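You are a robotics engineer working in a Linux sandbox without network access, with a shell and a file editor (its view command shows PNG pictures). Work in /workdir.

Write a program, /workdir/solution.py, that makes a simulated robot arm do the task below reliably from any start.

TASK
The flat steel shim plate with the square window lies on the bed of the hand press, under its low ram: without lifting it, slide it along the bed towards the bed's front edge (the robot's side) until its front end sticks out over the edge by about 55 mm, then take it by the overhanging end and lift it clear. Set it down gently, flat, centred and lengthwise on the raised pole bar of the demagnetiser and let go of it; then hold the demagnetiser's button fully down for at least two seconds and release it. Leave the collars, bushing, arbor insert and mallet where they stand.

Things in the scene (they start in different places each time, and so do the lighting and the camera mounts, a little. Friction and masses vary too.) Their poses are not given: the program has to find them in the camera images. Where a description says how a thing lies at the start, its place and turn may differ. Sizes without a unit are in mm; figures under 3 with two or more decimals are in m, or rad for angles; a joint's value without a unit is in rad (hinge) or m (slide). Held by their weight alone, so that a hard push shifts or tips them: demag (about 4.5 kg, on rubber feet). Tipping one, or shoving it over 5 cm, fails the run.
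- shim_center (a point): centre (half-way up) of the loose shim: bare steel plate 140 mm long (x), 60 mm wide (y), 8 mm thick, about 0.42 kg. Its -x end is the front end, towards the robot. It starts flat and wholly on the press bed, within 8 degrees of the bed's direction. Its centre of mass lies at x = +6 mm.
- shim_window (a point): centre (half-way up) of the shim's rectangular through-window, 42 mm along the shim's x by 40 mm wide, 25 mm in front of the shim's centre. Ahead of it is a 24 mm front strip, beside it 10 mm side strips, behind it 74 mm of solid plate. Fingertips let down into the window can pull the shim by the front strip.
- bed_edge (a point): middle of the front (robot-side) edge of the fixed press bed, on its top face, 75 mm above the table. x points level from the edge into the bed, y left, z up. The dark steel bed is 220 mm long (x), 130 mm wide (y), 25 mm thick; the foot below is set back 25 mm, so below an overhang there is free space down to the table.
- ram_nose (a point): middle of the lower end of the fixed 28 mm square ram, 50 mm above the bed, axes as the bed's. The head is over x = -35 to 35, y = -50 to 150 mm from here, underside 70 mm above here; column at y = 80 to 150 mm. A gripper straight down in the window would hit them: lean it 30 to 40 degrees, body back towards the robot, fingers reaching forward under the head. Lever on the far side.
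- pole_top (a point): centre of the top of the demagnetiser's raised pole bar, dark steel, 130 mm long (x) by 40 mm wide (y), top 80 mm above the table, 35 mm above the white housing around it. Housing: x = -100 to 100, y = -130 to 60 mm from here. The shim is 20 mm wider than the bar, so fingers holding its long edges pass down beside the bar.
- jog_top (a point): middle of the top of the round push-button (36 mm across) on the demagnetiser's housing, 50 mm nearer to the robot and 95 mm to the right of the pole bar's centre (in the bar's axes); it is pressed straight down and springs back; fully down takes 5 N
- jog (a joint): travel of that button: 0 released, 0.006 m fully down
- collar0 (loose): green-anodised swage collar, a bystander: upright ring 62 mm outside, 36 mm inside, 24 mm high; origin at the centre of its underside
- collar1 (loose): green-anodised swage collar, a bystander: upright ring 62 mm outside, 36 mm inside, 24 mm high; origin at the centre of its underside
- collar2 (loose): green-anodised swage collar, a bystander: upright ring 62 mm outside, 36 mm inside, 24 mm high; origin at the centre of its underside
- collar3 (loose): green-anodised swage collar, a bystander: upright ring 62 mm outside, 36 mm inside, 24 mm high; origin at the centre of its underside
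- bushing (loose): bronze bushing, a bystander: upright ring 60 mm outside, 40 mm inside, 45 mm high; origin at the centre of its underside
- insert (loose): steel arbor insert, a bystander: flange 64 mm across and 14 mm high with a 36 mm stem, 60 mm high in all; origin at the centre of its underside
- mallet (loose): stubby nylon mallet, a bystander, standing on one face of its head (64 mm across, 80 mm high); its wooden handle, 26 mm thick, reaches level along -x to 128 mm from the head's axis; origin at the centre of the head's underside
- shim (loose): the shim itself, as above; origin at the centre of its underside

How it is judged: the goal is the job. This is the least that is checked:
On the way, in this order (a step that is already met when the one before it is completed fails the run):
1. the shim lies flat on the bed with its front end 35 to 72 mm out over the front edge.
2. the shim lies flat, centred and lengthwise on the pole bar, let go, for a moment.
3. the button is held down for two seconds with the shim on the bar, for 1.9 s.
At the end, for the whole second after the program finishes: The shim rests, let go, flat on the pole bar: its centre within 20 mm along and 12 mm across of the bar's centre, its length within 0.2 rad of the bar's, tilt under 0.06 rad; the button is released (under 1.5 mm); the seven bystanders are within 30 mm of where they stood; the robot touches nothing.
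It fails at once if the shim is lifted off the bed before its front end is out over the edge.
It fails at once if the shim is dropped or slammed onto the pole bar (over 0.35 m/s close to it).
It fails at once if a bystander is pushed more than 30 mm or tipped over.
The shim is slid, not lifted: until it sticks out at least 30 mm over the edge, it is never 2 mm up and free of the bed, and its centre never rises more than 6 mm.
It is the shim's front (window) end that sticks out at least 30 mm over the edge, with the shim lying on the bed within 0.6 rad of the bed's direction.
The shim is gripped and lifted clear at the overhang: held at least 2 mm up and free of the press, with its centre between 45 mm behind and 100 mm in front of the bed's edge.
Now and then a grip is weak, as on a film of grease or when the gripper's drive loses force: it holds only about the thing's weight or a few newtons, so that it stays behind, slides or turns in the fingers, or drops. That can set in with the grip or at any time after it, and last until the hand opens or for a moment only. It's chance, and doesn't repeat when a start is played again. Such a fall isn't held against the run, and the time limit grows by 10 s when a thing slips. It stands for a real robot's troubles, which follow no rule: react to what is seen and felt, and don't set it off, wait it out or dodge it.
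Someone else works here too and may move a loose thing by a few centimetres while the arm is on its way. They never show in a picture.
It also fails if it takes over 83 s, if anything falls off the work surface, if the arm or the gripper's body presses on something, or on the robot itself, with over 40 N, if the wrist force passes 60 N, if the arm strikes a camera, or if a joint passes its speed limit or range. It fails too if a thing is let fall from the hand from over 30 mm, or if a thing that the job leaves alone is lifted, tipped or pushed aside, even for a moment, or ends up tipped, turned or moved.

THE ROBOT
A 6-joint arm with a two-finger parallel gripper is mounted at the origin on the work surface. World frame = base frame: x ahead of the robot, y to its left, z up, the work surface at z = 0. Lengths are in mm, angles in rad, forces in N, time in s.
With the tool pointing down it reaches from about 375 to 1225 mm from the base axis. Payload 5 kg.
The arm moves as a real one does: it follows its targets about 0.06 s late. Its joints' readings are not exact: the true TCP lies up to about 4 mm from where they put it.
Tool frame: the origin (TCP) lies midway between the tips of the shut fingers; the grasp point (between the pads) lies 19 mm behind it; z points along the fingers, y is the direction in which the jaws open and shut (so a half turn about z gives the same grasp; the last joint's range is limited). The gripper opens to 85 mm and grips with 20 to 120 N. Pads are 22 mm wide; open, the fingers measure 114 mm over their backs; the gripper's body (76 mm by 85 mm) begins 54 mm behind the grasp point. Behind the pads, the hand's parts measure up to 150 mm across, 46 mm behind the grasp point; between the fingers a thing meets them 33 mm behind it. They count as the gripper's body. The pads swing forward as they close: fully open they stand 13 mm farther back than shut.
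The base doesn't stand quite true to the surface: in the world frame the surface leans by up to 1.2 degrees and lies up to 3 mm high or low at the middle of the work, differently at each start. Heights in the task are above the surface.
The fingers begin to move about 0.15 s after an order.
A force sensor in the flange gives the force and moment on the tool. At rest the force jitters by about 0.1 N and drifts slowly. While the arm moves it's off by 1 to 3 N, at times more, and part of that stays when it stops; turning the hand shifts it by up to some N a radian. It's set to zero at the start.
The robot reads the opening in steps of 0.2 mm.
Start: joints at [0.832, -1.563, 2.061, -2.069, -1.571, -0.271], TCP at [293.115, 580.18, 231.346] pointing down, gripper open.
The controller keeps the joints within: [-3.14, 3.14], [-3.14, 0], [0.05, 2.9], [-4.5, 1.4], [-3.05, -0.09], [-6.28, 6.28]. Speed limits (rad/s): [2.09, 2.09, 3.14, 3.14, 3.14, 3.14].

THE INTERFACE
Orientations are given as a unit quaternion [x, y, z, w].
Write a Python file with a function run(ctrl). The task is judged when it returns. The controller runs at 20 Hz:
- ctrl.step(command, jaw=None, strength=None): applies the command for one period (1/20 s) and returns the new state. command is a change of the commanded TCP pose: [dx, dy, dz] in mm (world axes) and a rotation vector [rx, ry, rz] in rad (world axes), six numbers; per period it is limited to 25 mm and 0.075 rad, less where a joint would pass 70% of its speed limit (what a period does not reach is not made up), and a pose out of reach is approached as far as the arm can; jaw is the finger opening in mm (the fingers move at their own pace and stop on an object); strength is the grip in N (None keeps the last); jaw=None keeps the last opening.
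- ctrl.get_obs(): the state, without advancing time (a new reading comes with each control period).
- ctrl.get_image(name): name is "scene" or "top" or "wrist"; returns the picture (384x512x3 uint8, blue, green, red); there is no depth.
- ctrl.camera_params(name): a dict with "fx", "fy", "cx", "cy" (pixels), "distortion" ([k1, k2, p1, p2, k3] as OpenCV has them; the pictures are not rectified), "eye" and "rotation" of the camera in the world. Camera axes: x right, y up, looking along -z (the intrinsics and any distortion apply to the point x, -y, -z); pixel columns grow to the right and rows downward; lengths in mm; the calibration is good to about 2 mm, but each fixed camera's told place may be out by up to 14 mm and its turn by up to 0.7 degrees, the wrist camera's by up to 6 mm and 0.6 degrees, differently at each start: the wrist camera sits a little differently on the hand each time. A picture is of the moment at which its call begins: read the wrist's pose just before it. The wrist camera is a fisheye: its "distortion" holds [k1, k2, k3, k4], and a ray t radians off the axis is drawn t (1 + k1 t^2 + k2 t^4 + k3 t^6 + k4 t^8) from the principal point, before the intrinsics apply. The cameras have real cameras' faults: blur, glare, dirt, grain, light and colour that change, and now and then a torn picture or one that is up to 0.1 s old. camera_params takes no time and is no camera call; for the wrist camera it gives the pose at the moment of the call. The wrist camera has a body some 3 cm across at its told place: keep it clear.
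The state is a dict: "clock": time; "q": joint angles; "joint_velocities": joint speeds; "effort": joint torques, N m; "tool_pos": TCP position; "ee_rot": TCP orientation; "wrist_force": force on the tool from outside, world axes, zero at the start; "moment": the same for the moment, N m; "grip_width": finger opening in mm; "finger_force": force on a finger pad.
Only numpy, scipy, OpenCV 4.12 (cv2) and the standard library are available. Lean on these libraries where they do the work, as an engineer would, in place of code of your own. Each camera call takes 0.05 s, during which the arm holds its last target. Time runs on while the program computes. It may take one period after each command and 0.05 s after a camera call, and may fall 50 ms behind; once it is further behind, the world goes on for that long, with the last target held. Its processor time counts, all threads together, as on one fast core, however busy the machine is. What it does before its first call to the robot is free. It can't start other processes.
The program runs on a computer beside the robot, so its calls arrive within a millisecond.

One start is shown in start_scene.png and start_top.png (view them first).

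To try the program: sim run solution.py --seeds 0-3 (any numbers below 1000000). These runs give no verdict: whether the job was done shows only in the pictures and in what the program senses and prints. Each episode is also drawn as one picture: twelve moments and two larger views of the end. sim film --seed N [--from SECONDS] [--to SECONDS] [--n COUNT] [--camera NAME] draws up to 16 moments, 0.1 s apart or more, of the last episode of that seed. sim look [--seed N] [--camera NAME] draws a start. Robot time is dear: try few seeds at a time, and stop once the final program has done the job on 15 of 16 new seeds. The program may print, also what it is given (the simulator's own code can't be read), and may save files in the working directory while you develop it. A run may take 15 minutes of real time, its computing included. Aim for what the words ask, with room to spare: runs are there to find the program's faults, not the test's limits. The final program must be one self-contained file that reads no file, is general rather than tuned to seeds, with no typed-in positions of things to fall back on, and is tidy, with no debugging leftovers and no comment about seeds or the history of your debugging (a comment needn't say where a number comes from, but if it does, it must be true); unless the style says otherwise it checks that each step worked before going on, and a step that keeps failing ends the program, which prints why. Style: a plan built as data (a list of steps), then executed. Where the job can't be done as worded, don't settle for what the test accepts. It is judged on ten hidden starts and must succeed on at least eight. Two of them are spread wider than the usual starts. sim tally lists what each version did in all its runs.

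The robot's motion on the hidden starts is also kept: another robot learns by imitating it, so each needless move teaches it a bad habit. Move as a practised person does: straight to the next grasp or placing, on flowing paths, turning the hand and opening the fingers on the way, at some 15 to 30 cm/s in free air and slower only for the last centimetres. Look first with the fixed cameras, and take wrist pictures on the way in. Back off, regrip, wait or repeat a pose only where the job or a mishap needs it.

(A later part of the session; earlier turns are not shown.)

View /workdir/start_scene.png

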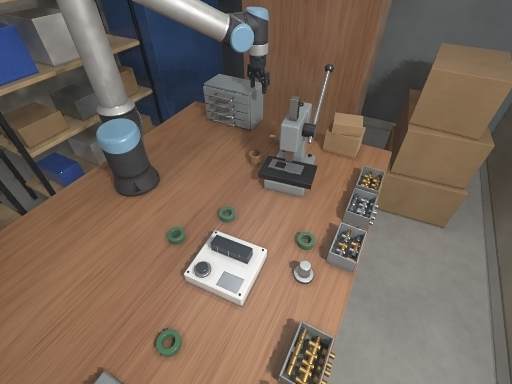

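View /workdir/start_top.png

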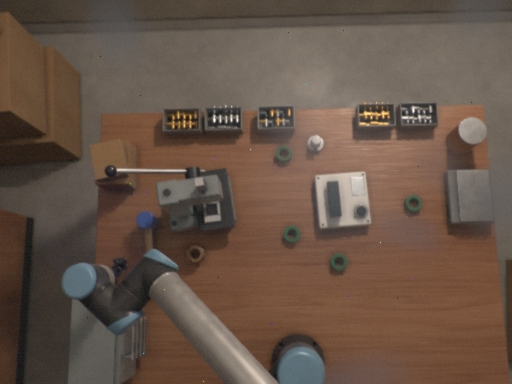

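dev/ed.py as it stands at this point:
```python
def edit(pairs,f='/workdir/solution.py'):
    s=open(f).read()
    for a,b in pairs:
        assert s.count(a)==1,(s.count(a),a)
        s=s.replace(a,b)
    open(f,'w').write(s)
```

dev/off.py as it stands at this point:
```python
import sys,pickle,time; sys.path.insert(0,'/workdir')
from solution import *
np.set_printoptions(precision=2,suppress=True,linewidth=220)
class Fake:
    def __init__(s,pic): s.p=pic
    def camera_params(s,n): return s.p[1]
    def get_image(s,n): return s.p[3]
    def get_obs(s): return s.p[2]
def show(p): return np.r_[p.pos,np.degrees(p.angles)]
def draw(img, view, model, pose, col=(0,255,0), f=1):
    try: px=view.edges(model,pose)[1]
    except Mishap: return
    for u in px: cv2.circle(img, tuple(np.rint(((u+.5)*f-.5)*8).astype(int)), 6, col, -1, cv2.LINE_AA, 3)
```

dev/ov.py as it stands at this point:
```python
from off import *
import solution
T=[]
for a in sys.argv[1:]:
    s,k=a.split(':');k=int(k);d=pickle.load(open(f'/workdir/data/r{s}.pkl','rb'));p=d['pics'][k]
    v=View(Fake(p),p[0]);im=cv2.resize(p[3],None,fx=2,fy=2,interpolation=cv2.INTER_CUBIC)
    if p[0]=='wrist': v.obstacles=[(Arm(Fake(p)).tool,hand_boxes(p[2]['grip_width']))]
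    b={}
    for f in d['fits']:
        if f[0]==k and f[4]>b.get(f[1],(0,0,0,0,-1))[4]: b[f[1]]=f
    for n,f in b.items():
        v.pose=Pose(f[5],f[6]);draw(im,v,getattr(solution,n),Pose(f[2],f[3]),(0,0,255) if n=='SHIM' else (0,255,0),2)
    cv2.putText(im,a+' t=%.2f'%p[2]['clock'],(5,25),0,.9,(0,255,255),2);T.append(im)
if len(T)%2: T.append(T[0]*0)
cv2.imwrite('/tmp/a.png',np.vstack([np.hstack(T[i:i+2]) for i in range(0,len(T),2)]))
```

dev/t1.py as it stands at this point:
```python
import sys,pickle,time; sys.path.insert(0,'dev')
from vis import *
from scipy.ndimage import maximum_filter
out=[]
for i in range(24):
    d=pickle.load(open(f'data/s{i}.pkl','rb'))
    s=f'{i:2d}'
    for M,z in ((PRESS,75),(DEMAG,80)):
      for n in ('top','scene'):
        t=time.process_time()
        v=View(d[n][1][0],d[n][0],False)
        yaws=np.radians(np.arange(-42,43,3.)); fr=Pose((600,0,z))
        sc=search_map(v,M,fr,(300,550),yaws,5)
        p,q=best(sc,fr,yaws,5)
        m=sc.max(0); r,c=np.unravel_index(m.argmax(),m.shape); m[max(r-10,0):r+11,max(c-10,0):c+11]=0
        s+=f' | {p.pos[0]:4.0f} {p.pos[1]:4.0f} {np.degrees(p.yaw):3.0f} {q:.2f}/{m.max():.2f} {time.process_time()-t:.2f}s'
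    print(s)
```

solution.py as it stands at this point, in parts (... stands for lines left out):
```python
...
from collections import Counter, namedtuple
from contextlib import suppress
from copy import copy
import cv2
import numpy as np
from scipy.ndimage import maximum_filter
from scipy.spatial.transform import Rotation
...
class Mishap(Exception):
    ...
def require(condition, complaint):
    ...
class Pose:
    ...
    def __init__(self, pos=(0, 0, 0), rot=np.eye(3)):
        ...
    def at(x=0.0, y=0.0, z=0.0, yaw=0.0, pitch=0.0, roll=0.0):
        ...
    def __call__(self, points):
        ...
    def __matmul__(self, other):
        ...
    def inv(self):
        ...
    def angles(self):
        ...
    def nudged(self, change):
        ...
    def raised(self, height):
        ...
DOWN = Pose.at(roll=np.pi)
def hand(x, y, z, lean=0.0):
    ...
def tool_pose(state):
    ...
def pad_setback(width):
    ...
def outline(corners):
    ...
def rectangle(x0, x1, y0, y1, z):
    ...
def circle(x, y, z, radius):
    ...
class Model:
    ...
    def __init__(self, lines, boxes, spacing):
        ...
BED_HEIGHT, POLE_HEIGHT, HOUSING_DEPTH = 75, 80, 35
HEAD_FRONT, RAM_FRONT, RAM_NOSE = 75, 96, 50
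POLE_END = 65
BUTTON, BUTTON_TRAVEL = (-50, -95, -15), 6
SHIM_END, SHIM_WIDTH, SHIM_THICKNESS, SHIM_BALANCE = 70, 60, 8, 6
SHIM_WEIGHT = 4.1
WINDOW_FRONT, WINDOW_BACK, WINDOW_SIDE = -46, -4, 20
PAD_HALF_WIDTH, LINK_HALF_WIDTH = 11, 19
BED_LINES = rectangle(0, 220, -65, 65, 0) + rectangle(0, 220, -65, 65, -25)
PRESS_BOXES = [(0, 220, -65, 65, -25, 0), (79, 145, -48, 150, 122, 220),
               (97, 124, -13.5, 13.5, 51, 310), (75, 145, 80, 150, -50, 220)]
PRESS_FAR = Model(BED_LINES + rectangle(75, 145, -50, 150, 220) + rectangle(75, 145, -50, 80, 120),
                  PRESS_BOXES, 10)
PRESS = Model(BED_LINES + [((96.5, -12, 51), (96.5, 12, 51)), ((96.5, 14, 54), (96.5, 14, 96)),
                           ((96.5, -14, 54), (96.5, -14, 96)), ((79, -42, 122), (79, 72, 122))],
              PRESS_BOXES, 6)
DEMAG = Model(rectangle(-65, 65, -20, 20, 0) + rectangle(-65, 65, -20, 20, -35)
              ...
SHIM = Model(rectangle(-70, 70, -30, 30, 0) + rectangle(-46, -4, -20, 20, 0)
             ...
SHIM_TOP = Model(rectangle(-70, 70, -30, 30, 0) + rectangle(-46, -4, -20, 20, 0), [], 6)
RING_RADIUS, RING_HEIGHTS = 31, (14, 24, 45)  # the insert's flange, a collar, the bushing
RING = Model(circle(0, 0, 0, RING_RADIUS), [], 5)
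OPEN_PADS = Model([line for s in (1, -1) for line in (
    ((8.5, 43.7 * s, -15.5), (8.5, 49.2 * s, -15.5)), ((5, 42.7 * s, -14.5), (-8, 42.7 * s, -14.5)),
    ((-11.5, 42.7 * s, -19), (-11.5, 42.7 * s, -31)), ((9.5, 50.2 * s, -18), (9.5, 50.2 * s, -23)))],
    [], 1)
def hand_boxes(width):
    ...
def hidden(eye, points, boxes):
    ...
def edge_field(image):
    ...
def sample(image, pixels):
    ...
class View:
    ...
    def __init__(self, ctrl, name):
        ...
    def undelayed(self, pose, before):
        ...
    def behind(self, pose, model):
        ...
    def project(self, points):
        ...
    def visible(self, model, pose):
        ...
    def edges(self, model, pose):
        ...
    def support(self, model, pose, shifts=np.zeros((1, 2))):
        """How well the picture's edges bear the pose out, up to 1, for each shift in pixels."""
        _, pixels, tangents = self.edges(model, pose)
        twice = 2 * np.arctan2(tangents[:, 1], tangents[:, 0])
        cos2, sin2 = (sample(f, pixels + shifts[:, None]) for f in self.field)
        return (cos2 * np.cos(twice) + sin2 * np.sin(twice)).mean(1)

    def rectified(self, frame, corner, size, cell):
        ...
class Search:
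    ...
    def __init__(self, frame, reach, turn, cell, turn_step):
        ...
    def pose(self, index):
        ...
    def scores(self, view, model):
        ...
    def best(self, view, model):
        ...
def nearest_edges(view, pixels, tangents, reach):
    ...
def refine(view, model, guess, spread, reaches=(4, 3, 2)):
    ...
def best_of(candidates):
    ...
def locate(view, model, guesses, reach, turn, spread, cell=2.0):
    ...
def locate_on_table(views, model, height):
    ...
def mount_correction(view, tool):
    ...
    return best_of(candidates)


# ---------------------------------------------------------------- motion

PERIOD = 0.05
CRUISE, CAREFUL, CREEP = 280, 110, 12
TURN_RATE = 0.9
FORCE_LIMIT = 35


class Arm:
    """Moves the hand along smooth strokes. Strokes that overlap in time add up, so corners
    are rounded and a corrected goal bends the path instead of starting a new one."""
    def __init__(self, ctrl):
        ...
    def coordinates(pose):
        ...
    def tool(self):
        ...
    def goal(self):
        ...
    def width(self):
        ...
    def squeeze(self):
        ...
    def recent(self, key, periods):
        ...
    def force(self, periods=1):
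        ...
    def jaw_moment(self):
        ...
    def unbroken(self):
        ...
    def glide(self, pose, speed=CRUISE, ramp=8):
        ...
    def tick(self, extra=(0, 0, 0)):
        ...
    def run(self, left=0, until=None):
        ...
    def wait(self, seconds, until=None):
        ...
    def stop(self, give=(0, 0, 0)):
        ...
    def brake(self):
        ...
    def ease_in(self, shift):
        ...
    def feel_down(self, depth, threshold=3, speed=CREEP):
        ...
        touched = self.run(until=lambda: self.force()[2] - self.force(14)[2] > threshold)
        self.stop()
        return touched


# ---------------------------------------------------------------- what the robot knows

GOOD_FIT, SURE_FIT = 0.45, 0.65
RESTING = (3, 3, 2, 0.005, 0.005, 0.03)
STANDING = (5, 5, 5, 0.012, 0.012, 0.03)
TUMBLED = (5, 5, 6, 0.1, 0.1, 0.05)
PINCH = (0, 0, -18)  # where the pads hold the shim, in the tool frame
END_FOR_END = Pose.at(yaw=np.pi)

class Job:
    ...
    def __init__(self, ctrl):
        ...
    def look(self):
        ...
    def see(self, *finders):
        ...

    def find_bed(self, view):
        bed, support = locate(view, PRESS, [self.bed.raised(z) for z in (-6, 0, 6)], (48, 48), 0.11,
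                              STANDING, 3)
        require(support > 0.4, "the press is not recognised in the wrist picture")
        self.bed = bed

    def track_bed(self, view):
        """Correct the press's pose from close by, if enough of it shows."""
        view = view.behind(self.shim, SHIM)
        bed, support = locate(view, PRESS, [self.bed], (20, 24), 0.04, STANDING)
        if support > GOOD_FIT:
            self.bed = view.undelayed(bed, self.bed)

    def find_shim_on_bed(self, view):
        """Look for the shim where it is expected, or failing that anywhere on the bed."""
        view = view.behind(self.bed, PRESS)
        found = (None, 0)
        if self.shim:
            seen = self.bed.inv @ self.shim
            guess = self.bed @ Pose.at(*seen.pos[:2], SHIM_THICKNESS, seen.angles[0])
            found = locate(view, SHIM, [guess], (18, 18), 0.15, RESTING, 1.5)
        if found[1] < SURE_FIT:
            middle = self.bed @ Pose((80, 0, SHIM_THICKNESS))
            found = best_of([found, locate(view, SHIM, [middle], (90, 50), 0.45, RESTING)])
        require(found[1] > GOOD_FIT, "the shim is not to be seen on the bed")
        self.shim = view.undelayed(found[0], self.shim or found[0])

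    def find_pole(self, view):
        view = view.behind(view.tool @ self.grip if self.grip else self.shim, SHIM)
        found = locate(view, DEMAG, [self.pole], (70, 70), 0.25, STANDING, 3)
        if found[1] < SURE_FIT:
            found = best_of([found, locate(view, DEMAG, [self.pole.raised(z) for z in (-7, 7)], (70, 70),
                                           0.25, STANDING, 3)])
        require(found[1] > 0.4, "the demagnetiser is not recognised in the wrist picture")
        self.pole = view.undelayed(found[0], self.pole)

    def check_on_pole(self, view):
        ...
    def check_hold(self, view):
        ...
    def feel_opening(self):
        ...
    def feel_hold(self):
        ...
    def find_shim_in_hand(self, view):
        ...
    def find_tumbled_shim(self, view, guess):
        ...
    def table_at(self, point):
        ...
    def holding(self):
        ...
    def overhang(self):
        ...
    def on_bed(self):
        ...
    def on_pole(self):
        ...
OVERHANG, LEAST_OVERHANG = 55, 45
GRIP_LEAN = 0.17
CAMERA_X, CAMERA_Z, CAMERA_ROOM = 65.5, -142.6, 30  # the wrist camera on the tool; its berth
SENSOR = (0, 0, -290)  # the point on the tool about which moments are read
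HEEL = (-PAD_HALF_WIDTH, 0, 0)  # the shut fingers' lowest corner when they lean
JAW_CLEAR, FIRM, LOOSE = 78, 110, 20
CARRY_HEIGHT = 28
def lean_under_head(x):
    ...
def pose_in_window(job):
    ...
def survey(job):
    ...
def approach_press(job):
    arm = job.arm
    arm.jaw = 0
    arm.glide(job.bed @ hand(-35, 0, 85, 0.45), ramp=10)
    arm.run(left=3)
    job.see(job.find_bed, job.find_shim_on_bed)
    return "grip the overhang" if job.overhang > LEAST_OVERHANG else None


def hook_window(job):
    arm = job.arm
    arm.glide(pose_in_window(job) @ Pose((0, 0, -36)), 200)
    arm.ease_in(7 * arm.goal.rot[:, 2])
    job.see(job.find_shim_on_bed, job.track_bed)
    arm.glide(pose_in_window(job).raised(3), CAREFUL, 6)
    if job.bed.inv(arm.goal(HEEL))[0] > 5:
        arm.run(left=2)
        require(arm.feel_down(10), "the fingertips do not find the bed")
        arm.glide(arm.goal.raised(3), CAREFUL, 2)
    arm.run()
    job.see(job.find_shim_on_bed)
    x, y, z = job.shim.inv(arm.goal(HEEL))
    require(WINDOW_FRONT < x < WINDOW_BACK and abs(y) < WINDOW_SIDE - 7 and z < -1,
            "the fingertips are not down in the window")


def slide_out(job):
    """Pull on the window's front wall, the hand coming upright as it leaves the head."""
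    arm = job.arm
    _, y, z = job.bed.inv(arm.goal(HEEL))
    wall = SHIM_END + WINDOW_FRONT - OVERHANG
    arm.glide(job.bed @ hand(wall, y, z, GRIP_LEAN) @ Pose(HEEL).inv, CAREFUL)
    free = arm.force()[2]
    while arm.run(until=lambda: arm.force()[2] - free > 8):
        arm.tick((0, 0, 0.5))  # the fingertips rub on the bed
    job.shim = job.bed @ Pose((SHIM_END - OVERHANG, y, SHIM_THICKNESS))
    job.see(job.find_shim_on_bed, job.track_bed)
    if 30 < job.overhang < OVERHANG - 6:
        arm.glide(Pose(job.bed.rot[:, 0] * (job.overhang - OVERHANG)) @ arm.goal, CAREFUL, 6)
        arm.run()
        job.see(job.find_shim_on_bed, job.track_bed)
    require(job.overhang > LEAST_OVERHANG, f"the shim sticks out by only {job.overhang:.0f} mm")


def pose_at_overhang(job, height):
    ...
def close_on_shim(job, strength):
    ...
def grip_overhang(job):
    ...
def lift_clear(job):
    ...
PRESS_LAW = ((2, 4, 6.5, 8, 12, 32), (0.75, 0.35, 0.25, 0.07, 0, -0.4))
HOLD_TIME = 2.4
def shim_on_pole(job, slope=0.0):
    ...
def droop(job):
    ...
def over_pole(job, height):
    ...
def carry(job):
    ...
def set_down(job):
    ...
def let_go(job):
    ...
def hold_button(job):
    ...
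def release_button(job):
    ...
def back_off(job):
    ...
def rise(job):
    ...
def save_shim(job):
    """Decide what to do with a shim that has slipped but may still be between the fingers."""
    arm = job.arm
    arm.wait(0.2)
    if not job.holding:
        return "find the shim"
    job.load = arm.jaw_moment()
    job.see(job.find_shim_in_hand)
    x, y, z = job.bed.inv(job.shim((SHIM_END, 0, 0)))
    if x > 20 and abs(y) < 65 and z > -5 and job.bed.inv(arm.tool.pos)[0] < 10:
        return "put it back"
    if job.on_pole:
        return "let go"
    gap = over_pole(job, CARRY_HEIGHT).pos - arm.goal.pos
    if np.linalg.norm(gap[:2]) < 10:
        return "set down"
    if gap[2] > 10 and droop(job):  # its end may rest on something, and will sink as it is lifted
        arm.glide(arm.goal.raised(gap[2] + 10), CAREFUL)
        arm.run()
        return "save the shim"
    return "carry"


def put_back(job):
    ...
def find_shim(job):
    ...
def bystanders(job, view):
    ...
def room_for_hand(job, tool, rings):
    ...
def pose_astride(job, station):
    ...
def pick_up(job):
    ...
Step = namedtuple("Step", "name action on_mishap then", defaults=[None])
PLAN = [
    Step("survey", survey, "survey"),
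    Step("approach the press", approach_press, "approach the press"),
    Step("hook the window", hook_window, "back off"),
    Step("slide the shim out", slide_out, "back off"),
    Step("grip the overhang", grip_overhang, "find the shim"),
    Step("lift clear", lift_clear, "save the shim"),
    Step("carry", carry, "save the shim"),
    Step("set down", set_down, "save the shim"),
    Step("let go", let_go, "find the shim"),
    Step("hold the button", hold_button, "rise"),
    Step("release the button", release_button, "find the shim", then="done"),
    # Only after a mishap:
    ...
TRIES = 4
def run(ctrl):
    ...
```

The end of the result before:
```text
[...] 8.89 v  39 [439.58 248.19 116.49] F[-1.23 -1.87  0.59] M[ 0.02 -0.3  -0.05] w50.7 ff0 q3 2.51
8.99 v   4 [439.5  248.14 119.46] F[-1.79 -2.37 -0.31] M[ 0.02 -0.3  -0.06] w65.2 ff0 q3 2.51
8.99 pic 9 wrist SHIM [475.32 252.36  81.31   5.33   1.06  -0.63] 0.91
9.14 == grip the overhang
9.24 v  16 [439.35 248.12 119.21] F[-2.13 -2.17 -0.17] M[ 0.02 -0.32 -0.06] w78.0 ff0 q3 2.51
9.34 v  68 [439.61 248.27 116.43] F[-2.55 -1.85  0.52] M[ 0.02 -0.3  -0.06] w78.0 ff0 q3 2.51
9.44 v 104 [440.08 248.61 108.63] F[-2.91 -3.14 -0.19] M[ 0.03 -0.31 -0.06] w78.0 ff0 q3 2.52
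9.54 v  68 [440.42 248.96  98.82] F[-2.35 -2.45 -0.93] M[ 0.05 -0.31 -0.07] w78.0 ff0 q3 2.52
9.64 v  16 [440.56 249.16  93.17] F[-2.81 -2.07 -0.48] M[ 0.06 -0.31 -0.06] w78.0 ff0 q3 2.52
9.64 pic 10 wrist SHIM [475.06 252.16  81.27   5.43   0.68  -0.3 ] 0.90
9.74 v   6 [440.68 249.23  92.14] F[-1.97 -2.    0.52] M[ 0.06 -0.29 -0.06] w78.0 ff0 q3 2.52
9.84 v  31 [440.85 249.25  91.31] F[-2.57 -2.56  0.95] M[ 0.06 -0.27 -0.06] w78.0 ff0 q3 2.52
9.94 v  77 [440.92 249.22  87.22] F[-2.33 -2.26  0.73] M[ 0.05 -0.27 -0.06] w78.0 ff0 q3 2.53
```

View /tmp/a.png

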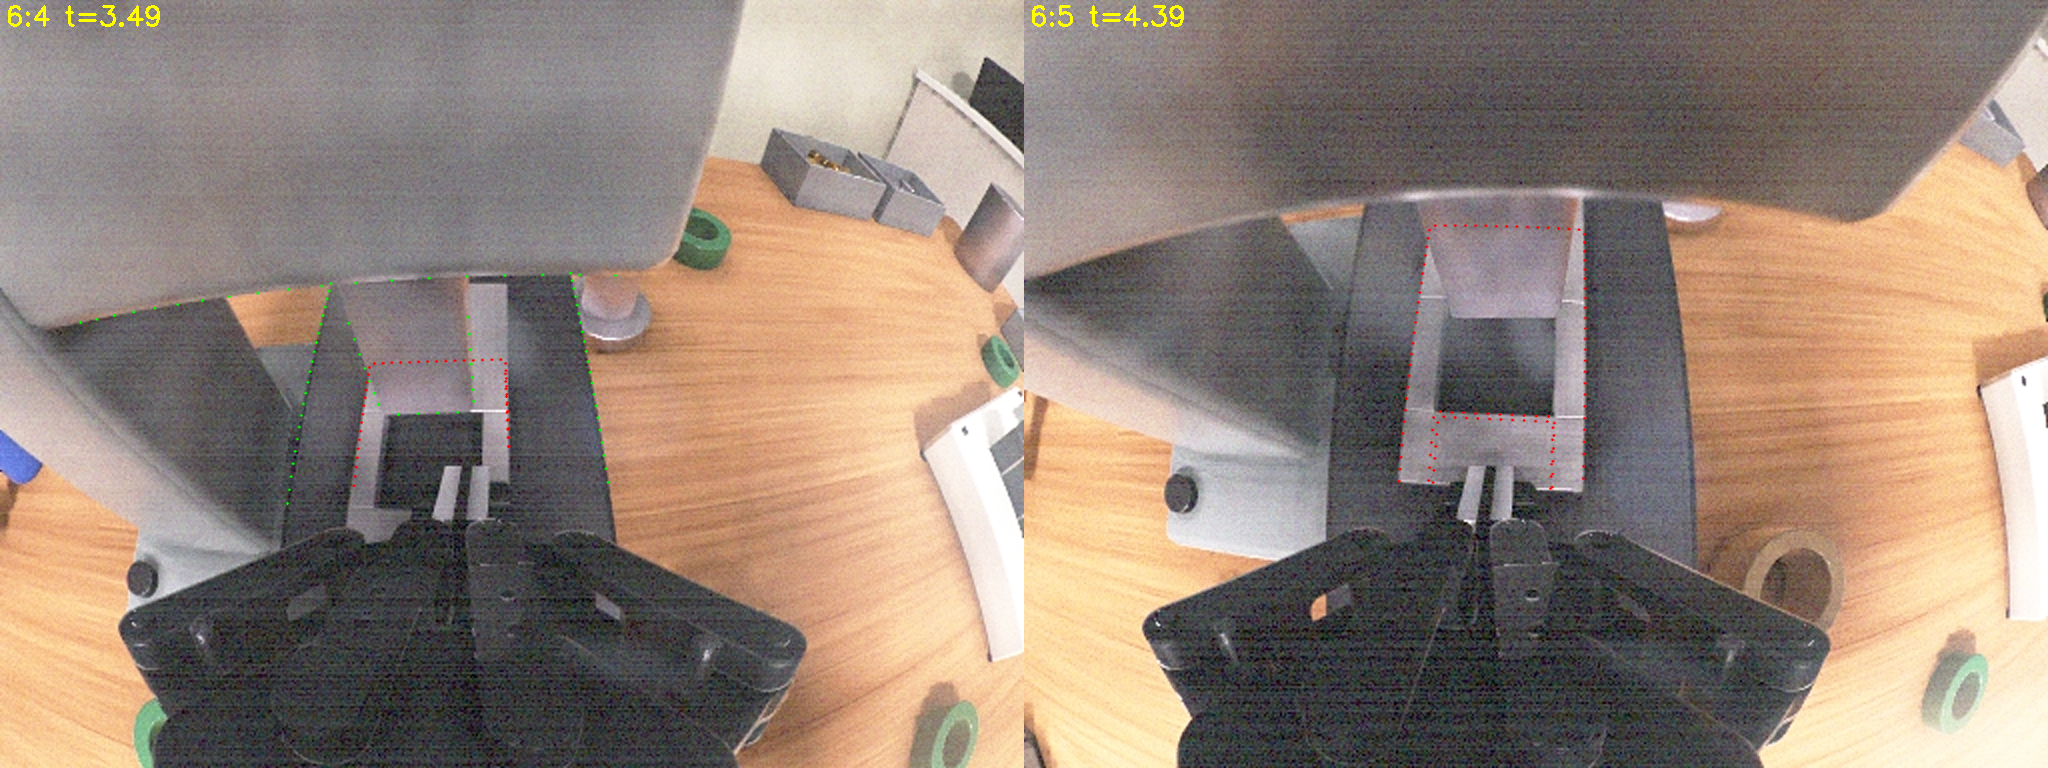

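```bash
cd /workdir/dev; python3 - <<'E'
from ed import edit
s=open('/workdir/solution.py').read()
def between(a,b): i=s.index(a); return s[i:s.index(b,i)]
edit([
('''up to 1, for each shift in pixels."""''','''up to 1, for each shift in pixels.
        A pose of which little would show gets less credit."""'''),
("np.sin(twice)).mean(1)","np.sin(twice)).sum(1) / (len(pixels) + 8)"),
(between("    def track_bed","    def find_pole"),'''    def track_bed(self, view):
        """Correct the press's pose from close by, and the shim's with it, if enough of it shows."""
        bed, support = locate(view.behind(self.shim, SHIM), PRESS, [self.bed], (20, 26), 0.08, STANDING)
        if support > GOOD_FIT:
            bed = view.undelayed(bed, self.bed)
            self.bed, self.shim = bed, bed @ self.bed.inv @ self.shim

    def find_shim_on_bed(self, view):
        """Look for the shim where it is expected, or failing that anywhere on the bed."""
        view = view.behind(self.bed, PRESS)
        found = (None, 0)
        if self.shim:
            seen = self.bed.inv @ self.shim
            guess = self.bed @ Pose.at(*seen.pos[:2], SHIM_THICKNESS, seen.angles[0])
            found = locate(view, SHIM, [guess], (15, 15), 0.15, RESTING, 1.5)
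        if found[1] < SURE_FIT:
            guesses = [self.bed @ Pose((x, 0, SHIM_THICKNESS)) for x in (25, 80, 125)]
            found = best_of([found, locate(view, SHIM, guesses, (30, 40), 0.3, RESTING)])
        require(found[1] > GOOD_FIT, "the shim is not to be seen on the bed")
        self.shim = view.undelayed(found[0], self.shim or found[0])

'''),
("GOOD_FIT, SURE_FIT = 0.45, 0.65","GOOD_FIT, SURE_FIT = 0.42, 0.65"),
('require(support > 0.4, "the press is','require(support > 0.37, "the press is'),
('require(found[1] > 0.4, "the demag','require(found[1] > 0.37, "the demag'),
('''    arm.glide(job.bed @ hand(-35, 0, 85, 0.45), ramp=10)
''','''    viewpoint = job.bed @ hand(-35, 0, 85, 0.45)
    arm.glide(Pose(arm.goal.pos, viewpoint.rot), ramp=10)  # turn early, for a steady picture
    arm.glide(viewpoint, ramp=10)
'''),
("TURN_RATE = 0.9","TURN_RATE = 1.1"),
(between("    arm.glide(pose_in_window(job) @ Pose((0, 0, -36))","    arm.glide(pose_in_window(job).raised(3)"),'''    for _ in range(3):  # more than once only if the shim has been moved meanwhile
        target = pose_in_window(job)
        arm.glide(target @ Pose((0, 0, -36)), 200)
        arm.ease_in(7 * target.rot[:, 2])
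        job.see(job.track_bed, job.find_shim_on_bed)
        if np.linalg.norm(pose_in_window(job).pos - target.pos) < 18:
            break
'''),
('''    job.see(job.find_shim_on_bed, job.track_bed)
    if 30''','''    job.see(job.track_bed, job.find_shim_on_bed)
    if 30'''),
("        job.see(job.find_shim_on_bed, job.track_bed)\n","        job.see(job.track_bed, job.find_shim_on_bed)\n"),
('''    arm.wait(0.2)
    if not job.holding''','''    arm.wait(0.35)
    if not job.holding'''),
])
E
cd ..; cat > dev/replay.py <<'E'
# replays recorded pictures through the current finders, with degraded images and disturbed priors
from off import *
rng=np.random.default_rng(int(sys.argv[1]));bad=float(sys.argv[2]);seeds=sys.argv[3:]
def degrade(p):
    im=p[3].astype(np.float32)
    if bad:
        yy,xx=np.mgrid[:384,:512];c=rng.uniform((150,60),(360,260))
        im=im*rng.uniform(.6,1.3)+bad*120*rng.random()*np.exp(-((xx-c[0])**2+(yy-c[1])**2)/2/rng.uniform(40,120)**2)[...,None]
        im=cv2.GaussianBlur(im,(0,0),rng.uniform(.3,1.2))+rng.normal(0,bad*8*rng.random(),im.shape)
    return p[:3]+(np.clip(im,0,255).astype(np.uint8),)
for s in seeds:
    d=pickle.load(open(f'/workdir/data/r{s}.pkl','rb'));P=d['pics']
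    step=lambda k:[n for n,t in d['ev'] if t<=P[k][2]['clock']+1e-6][-1]
    def truth(k,n):
        f=max([f for f in d['fits'] if f[0]==k and f[1]==n],key=lambda f:f[4]);return Pose(f[2],f[3])
    j=Job(Fake(P[0]));j.mount=mount_correction(View(j.ctrl,'wrist'),j.arm.tool)[0]
    vs=[View(Fake(P[k]),P[k][0]) for k in (1,2)];j.bed=locate_on_table(vs,PRESS_FAR,75)[0];j.pole=locate_on_table(vs,DEMAG,80)[0]
    def look(k):
        j.ctrl=Fake(degrade(P[k]));j.arm.states=[P[k][2]];return j.look()
    out=f'{s:>2}'
    def rep(k,v,n,pose):
        global out
        e=np.linalg.norm((truth(k,n).pos-pose.pos)[:2]);out+=f' | {n[0]} {e:4.1f}{"!!" if e>4 else ""} {(v.behind(j.bed,PRESS) if n=="SHIM" else v.behind(j.shim,SHIM)).support(globals()[n],pose)[0]:.2f}'
    try:
        t=time.process_time();v=look(3);j.find_bed(v);j.find_shim_on_bed(v);out+=f' {time.process_time()-t:.2f}s';rep(3,v,'PRESS',j.bed);rep(3,v,'SHIM',j.shim)
        e=Pose.at(*rng.uniform((-5,-8,-2),(5,8,2)),0) if bad else Pose();j.bed,j.shim=e@j.bed,e@j.shim
        v=look(4);j.track_bed(v);j.find_shim_on_bed(v);rep(4,v,'PRESS',j.bed);rep(4,v,'SHIM',j.shim)
        v=look(5);j.find_shim_on_bed(v);rep(5,v,'SHIM',j.shim)
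        k=[k for k in range(len(P)) if any(f[0]==k and f[1]=='PRESS' for f in d['fits'])][-1]
        j.shim=j.bed@Pose((15,j.bed.inv(truth(k,'SHIM').pos)[1],8));v=look(k);j.track_bed(v);j.find_shim_on_bed(v);rep(k,v,'PRESS',j.bed);rep(k,v,'SHIM',j.shim)
        K=[k for k in range(len(P)) if any(f[0]==k and f[1]=='DEMAG' for f in d['fits'])][-4:]
        j.grip=tool_pose(P[K[1]][2]).inv@truth(K[1],'SHIM')
        for k in K[:2]:
            v=look(k);j.shim=v.tool@j.grip;j.find_pole(v);rep(k,v,'DEMAG',j.pole)
        j.check_hold(v);j.grip=None
        for k in K[2:]:
            v=look(k);j.check_on_pole(v);rep(k,v,'DEMAG',j.pole);rep(k,v,'SHIM',j.shim)
    except Mishap as e: out+=' XX '+str(e)
    print(out)
E
python3 dev/replay.py 0 0 $(seq 0 17) > /tmp/o0 & python3 dev/replay.py 1 1 $(seq 0 17) > /tmp/o1 & python3 dev/replay.py 2 1 $(seq 0 17) > /tmp/o2; wait; cat /tmp/o0; echo; cat /tmp/o1; echo; cat /tmp/o2
```

```text
 0 0.15s | P  0.0 0.73 | S  0.1 0.78 | P  0.3 0.69 | S  2.8 0.80 | S  0.1 0.72 | P  0.0 0.80 | S  0.0 0.88 | D  0.2 0.58 | D  0.1 0.70 | D  3.1 0.59 | S  0.0 0.69 | D  2.9 0.58 | S  4.8!! 0.68
 1 0.14s | P  0.0 0.67 | S  0.0 0.82 | P  0.0 0.73 | S  0.3 0.79 | S  0.2 0.82 | P  0.0 0.76 | S  0.1 0.86 | D  0.0 0.80 | D  0.0 0.76 | D  0.0 0.75 | S  0.0 0.60 | D  0.1 0.68 | S  0.0 0.73
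 2 0.13s | P  0.0 0.60 | S  0.1 0.82 | P  0.0 0.71 | S  0.0 0.86 | S  0.0 0.84 | P  0.0 0.73 | S  0.1 0.88 | D  0.0 0.79 | D  0.0 0.79 | D  0.0 0.77 | S  0.0 0.73 | D  0.0 0.69 | S  0.0 0.78
 3 0.14s | P  0.0 0.58 | S  0.0 0.85 | P  0.0 0.76 | S  0.0 0.83 | S  0.0 0.82 | P  0.0 0.78 | S  0.0 0.82 | D  0.0 0.79 | D  0.0 0.79 | D  0.1 0.79 | S  0.0 0.64 | D  0.4 0.71 | S  1.4 0.78
 4 0.14s | P  0.0 0.73 | S  0.1 0.84 | P  0.0 0.75 | S  0.0 0.88 | S  0.0 0.84 | P  0.0 0.81 | S  0.0 0.85 | D  0.0 0.77 | D  0.0 0.67 | D  0.1 0.65 | S  0.0 0.75 | D  0.1 0.68 | S  0.1 0.73
 5 0.14s | P  0.0 0.66 | S  0.0 0.83 | P  0.0 0.73 | S  0.1 0.85 | S  0.0 0.77 | P  0.0 0.78 | S  0.0 0.86 | D  0.0 0.71 | D  0.4 0.77 | D  0.0 0.74 | S  0.0 0.74 | D  0.0 0.69 | S  0.0 0.75
 6 0.14s | P  0.0 0.51 | S  0.1 0.60 | P  0.0 0.63 | S 51.8!! 0.77 | S 42.0!! 0.71 | P  0.1 0.68 | S  0.1 0.78 | D  0.1 0.67 | D  0.0 0.66 | D  0.0 0.65 | S  0.0 0.70 | D  0.0 0.61 | S  0.0 0.72
 7 0.14s | P  0.0 0.67 | S  0.1 0.75 | P  0.0 0.81 | S  0.1 0.71 | S  0.1 0.68 | P  0.0 0.81 | S  0.1 0.81 | D  0.0 0.79 | D  0.4 0.76 | D  0.1 0.80 | S  0.0 0.73 | D  0.1 0.71 | S  0.0 0.79
 8 0.14s | P  0.0 0.70 | S  0.1 0.80 | P  0.0 0.57 | S  2.3 0.86 | S  0.1 0.78 | P  0.0 0.77 | S  0.1 0.88 | D  0.2 0.76 | D  0.1 0.80 | D  0.1 0.81 | S  0.0 0.77 | D  0.0 0.73 | S  0.0 0.78
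 9 0.14s | P  0.0 0.65 | S  0.1 0.79 | P  0.0 0.68 | S  0.4 0.85 | S  0.1 0.77 | P  0.0 0.68 | S  0.0 0.87 | D  0.0 0.74 | D  0.9 0.75 | D  0.1 0.76 | S  0.0 0.66 | D  0.1 0.65 | S  0.0 0.76
10 0.14s | P  0.0 0.74 | S  0.1 0.83 | P  2.4 0.70 | S  0.1 0.79 | S  0.1 0.70 | P  0.5 0.72 | S  0.1 0.86 | D  0.0 0.80 | D  0.0 0.75 | D  0.0 0.77 | S  0.0 0.75 | D  0.0 0.68 | S  0.1 0.71
11 0.14s | P  0.0 0.63 | S  0.1 0.85 | P  0.0 0.64 | S  0.0 0.84 | S  0.0 0.84 | P  0.0 0.80 | S  0.1 0.85 | D  0.0 0.82 | D  0.0 0.82 | D  0.2 0.84 | S  0.0 0.67 | D  0.4 0.70 | S  2.3 0.63
12 0.14s | P  0.0 0.65 | S  0.0 0.77 | P  0.0 0.67 | S  0.3 0.87 | S  0.0 0.87 | P  0.0 0.70 | S  0.1 0.89 | D  0.0 0.81 | D  0.0 0.85 | D  0.0 0.86 | S  0.0 0.82 | D  0.1 0.79 | S  0.2 0.80
13 0.14s | P  0.0 0.63 | S  0.3 0.82 | P  0.0 0.74 | S  0.2 0.90 | S  0.0 0.85 | P  0.0 0.78 | S  0.0 0.87 | D  0.0 0.68 | D  0.2 0.74 | D  0.1 0.78 | S  0.0 0.82 | D  0.1 0.68 | S  2.4 0.74
14 0.14s | P  0.0 0.52 | S  0.1 0.73 | P  0.0 0.75 | S  0.2 0.81 | S  0.0 0.77 | P  0.0 0.71 | S  0.1 0.85 | D  0.0 0.75 | D  0.0 0.79 | D  0.0 0.80 | S  0.0 0.75 | D  0.0 0.77 | S  0.0 0.75
15 0.14s | P  0.0 0.63 | S  0.1 0.82 | P  0.0 0.73 | S  0.1 0.86 | S  0.0 0.81 | P  0.0 0.75 | S  0.1 0.88 | D  0.0 0.59 | D  0.0 0.75 | D  0.0 0.68 | S  0.0 0.79 | D  0.0 0.72 | S  0.0 0.77
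16 0.14s | P  0.0 0.71 | S  0.7 0.84 | P  1.1 0.66 | S  0.6 0.85 | S  0.4 0.81 | P  0.1 0.73 | S  0.1 0.86 | D  0.0 0.67 | D  0.1 0.79 | D  0.0 0.75 | S  0.0 0.72 | D  0.0 0.76 | S  0.1 0.73
17 0.14s | P  0.0 0.74 | S  0.1 0.81 | P  0.0 0.76 | S  0.1 0.80 | S  0.0 0.78 | P  0.0 0.84 | S  0.0 0.87 | D  0.1 0.85 | D  0.1 0.84 | D  0.0 0.82 | S  0.0 0.74 | D  0.1 0.72 | S  0.1 0.74

 0 0.21s | P  0.1 0.47 | S  0.1 0.69 | P  0.1 0.66 | S  2.9 0.82 | S  0.3 0.73 | P  0.1 0.70 | S  0.1 0.80 | D  0.1 0.57 | D  0.4 0.60 | D  0.1 0.52 | S  0.1 0.53 | D  0.4 0.45 | S  4.6!! 0.54
 1 0.16s | P  0.1 0.56 | S  0.1 0.82 | P  0.6 0.64 | S  0.1 0.81 | S  0.2 0.74 | P  0.0 0.67 | S  0.1 0.81 | D  0.1 0.78 | D  0.0 0.52 | D  0.2 0.61 | S  0.0 0.44 | D  0.1 0.42 | S  0.1 0.54
 2 0.16s | P  0.5 0.42 | S  0.2 0.70 | P  0.3 0.58 | S  0.1 0.81 | S  0.0 0.70 | P  0.1 0.72 | S  0.0 0.86 | D  0.0 0.57 | D  0.1 0.72 | D  0.4 0.47 | S  0.1 0.61 | D  0.6 0.63 | S  0.1 0.67
 3 0.16s | P  0.2 0.46 | S  0.2 0.79 | P  0.3 0.68 | S  0.1 0.82 | S  0.1 0.67 | P  0.2 0.63 | S  0.1 0.78 | D  0.2 0.66 | D  0.5 0.67 | D  0.5 0.67 | S  0.1 0.52 | D  0.6 0.47 | S  2.4 0.58
 4 0.16s | P  0.0 0.74 | S  0.0 0.84 | P  0.4 0.63 | S  0.2 0.83 | S  0.0 0.82 | P  0.0 0.69 | S  0.0 0.74 | D  0.2 0.73 | D  0.5 0.52 | D  0.1 0.54 | S  0.0 0.62 | D  0.3 0.55 | S  0.1 0.64
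 5 0.16s | P  0.1 0.62 | S  0.1 0.83 | P  0.1 0.68 | S  0.1 0.83 | S  0.1 0.69 | P  0.0 0.76 | S  0.0 0.84 | D  0.0 0.66 | D  0.4 0.74 XX the shim is not to be seen on the bar
 6 XX the press is not recognised in the wrist picture
 7 0.16s | P  4.0!! 0.50 | S  0.8 0.69 | P  0.9 0.77 | S 74.3!! 0.64 | S 74.2!! 0.52 | P  0.2 0.76 | S  0.1 0.75 | D  0.3 0.75 | D  0.4 0.69 | D  0.0 0.69 | S  0.0 0.57 | D  0.2 0.59 | S  0.1 0.74
 8 0.16s | P  0.2 0.65 | S  0.1 0.78 | P  0.2 0.53 | S  2.6 0.86 | S  0.4 0.74 | P  0.1 0.60 | S  0.1 0.77 | D  0.2 0.75 | D  0.5 0.58 | D  0.5 0.65 | S  0.1 0.54 | D  0.4 0.62 | S  0.1 0.66
 9 0.16s | P  0.3 0.41 | S  0.3 0.67 | P  1.9 0.53 | S  0.4 0.76 | S  3.5 0.57 | P  1.4 0.25 | S  0.1 0.72 | D  0.3 0.59 | D  0.2 0.44 XX the shim has slipped in the fingers
10 0.16s | P  0.1 0.67 | S  0.4 0.79 | P  1.9 0.61 | S  0.8 0.75 | S  0.2 0.67 | P  0.3 0.63 | S  0.1 0.79 | D  0.2 0.61 | D  0.2 0.71 | D  0.2 0.70 | S  0.2 0.66 | D  0.2 0.56 | S  0.2 0.65
11 0.16s | P  0.4 0.48 | S  0.4 0.79 | P  0.2 0.61 | S  0.1 0.85 | S  0.1 0.83 | P  0.0 0.63 | S  0.1 0.70 | D  0.2 0.78 | D  0.0 0.68 | D  0.2 0.80 | S  0.1 0.62 XX the shim does not lie centred on the bar
12 XX the press is not recognised in the wrist picture
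13 XX the press is not recognised in the wrist picture
14 XX the press is not recognised in the wrist picture
15 0.16s | P  0.4 0.47 | S  0.2 0.68 | P  1.8 0.54 | S  0.2 0.78 | S  0.1 0.67 | P  1.9 0.66 | S  0.3 0.85 | D  0.8 0.58 | D  0.4 0.59 | D  0.4 0.58 | S  0.1 0.61 | D  0.4 0.54 | S  0.0 0.51
16 0.16s | P  0.0 0.62 | S  0.1 0.80 | P  0.5 0.48 | S  0.9 0.82 | S  0.7 0.72 | P  0.0 0.70 | S  0.1 0.85 | D  0.3 0.46 | D  0.1 0.64 | D  0.1 0.69 | S  0.0 0.64 | D  0.4 0.69 | S  1.5 0.63
17 0.20s | P  0.0 0.45 | S  0.2 0.69 | P  0.6 0.59 | S  0.2 0.74 | S  0.1 0.74 | P  0.1 0.56 | S  0.0 0.76 | D  0.1 0.65 | D  0.2 0.82 | D  0.0 0.68 | S  0.0 0.57 | D  0.2 0.47 | S  0.0 0.60

 0 0.20s | P  0.4 0.69 | S  0.2 0.76 | P  1.5 0.57 | S  3.0 0.80 | S  1.2 0.74 | P  0.1 0.78 | S  0.1 0.85 | D  0.2 0.52 | D  0.3 0.58 XX the shim has slipped in the fingers
 1 0.16s | P  0.3 0.40 | S  0.2 0.73 | P  7.1!! 0.08 | S  0.5 0.60 | S  0.3 0.74 | P  0.1 0.73 | S  0.0 0.85 | D  0.3 0.58 | D  0.0 0.52 XX the shim is not to be seen on the bar
 2 0.16s | P  2.4 0.38 | S  1.0 0.74 | P  2.0 0.15 | S  0.5 0.68 | S  0.4 0.78 | P  0.4 0.62 | S  0.2 0.79 | D  0.0 0.75 | D  0.2 0.57 XX the shim has slipped in the fingers
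 3 0.16s | P  0.2 0.54 | S  0.1 0.83 | P  0.4 0.51 | S  0.1 0.72 | S  0.2 0.81 | P  0.6 0.57 | S  0.0 0.74 | D  0.4 0.63 | D  0.5 0.71 | D  0.4 0.70 | S  0.0 0.53 | D  0.9 0.67 | S  2.3 0.73
 4 0.16s | P  0.1 0.61 | S  0.2 0.78 | P  0.3 0.71 | S  0.4 0.85 | S  0.2 0.81 | P  0.1 0.75 | S  0.1 0.78 | D  0.1 0.70 | D  0.1 0.62 | D  0.2 0.53 | S  0.0 0.64 | D  0.2 0.54 | S  0.0 0.62
 5 0.18s | P  0.1 0.46 | S  0.2 0.76 | P  5.5!! -0.01 | S  0.0 0.79 | S  0.1 0.79 | P  0.1 0.67 | S  0.0 0.80 | D  0.7 0.66 | D  0.4 0.71 | D  0.2 0.69 | S  0.1 0.59 | D  0.8 0.62 | S  0.0 0.74
 6 0.16s | P  3.5 0.52 | S  1.4 0.65 | P  3.8 0.51 | S 46.9!! 0.70 | S 42.0!! 0.58 | P  2.2 0.56 | S  0.1 0.75 | D  0.5 0.63 | D  0.1 0.51 | D  0.1 0.59 | S  0.0 0.68 | D  0.2 0.47 | S  0.2 0.50
 7 0.16s | P  0.1 0.60 | S  0.1 0.71 | P  0.1 0.62 | S 73.6!! 0.63 | S 37.1!! 0.63 | P  0.1 0.52 | S  0.1 0.53 | D  0.2 0.72 | D  0.5 0.74 | D  0.1 0.80 | S  0.0 0.72 | D  0.2 0.50 | S  0.1 0.60
 8 0.16s | P  0.5 0.52 | S  0.5 0.73 | P  6.9!! 0.54 | S  2.1 0.72 | S  0.6 0.72 | P  0.3 0.74 | S  0.1 0.86 | D  0.2 0.74 | D  0.1 0.62 | D  0.4 0.52 | S  0.1 0.44 | D  0.1 0.61 | S  0.0 0.60
 9 0.16s | P  0.4 0.37 | S  0.5 0.65 | P  1.4 0.47 | S  0.2 0.70 | S  0.1 0.74 | P  1.3 0.51 | S  0.4 0.75 | D  0.3 0.46 | D  0.9 0.53 | D  0.2 0.70 | S  0.0 0.57 | D  0.4 0.46 | S  0.1 0.59
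10 0.16s | P  0.1 0.55 | S  0.3 0.71 | P  1.7 0.54 | S  0.4 0.72 | S  0.1 0.64 | P  0.4 0.71 | S  0.0 0.85 | D  0.2 0.68 | D  0.1 0.68 | D  0.1 0.53 | S  0.1 0.49 | D  0.0 0.50 | S  0.0 0.54
11 0.16s | P  0.3 0.51 | S  0.3 0.82 | P  0.3 0.58 | S  0.3 0.83 | S  0.0 0.79 | P  0.0 0.74 | S  0.0 0.80 | D  0.5 0.81 | D  0.1 0.79 | D  0.2 0.74 | S  0.0 0.52 | D  0.5 0.56 | S  2.5 0.50
12 0.16s | P  0.2 0.52 | S  0.2 0.78 | P  7.1!! 0.03 | S  0.7 0.70 | S  1.9 0.59 | P  8.9!! 0.00 | S  0.1 0.82 | D  1.7 0.81 | D  0.3 0.77 | D  0.1 0.64 | S  0.2 0.52 | D  0.1 0.71 | S  0.2 0.73
13 0.16s | P  0.1 0.46 | S  2.5 0.75 | P  0.3 0.65 | S  0.1 0.83 | S  0.0 0.85 | P  0.2 0.64 | S  0.1 0.83 | D  0.8 0.68 | D  0.2 0.64 | D  0.2 0.76 | S  0.1 0.78 | D  4.2!! 0.48 | S  2.5 0.62
14 0.18s | P  0.2 0.41 | S  0.0 0.66 | P  0.1 0.66 | S  0.2 0.76 | S  0.8 0.51 | P  0.1 0.65 | S  0.2 0.82 | D  0.2 0.55 | D  0.1 0.63 | D  0.0 0.60 | S  0.0 0.51 | D  0.1 0.64 | S  0.1 0.69
15 0.16s | P  0.1 0.57 | S  0.1 0.80 | P  1.7 0.45 | S  0.1 0.69 | S  0.1 0.63 | P  0.6 0.57 | S  0.3 0.79 | D  0.2 0.53 | D  0.1 0.71 | D  0.5 0.58 | S  0.3 0.60 | D  0.4 0.61 | S  0.1 0.73
16 0.15s | P  0.0 0.59 | S  0.1 0.79 | P  0.5 0.57 | S  1.1 0.81 | S  0.3 0.75 | P  0.1 0.61 | S  0.1 0.82 | D  0.8 0.68 | D  0.3 0.69 | D  0.2 0.65 | S  0.0 0.61 | D  0.2 0.65 | S  0.1 0.61
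17 0.15s | P  0.2 0.45 | S  0.3 0.69 | P  2.0 0.52 | S  0.1 0.75 | S  0.0 0.75 | P  0.1 0.68 | S  0.0 0.79 | D  0.1 0.76 | D  0.1 0.75 | D  0.1 0.63 | S  0.1 0.47 | D  0.4 0.55 | S  0.0 0.66
```

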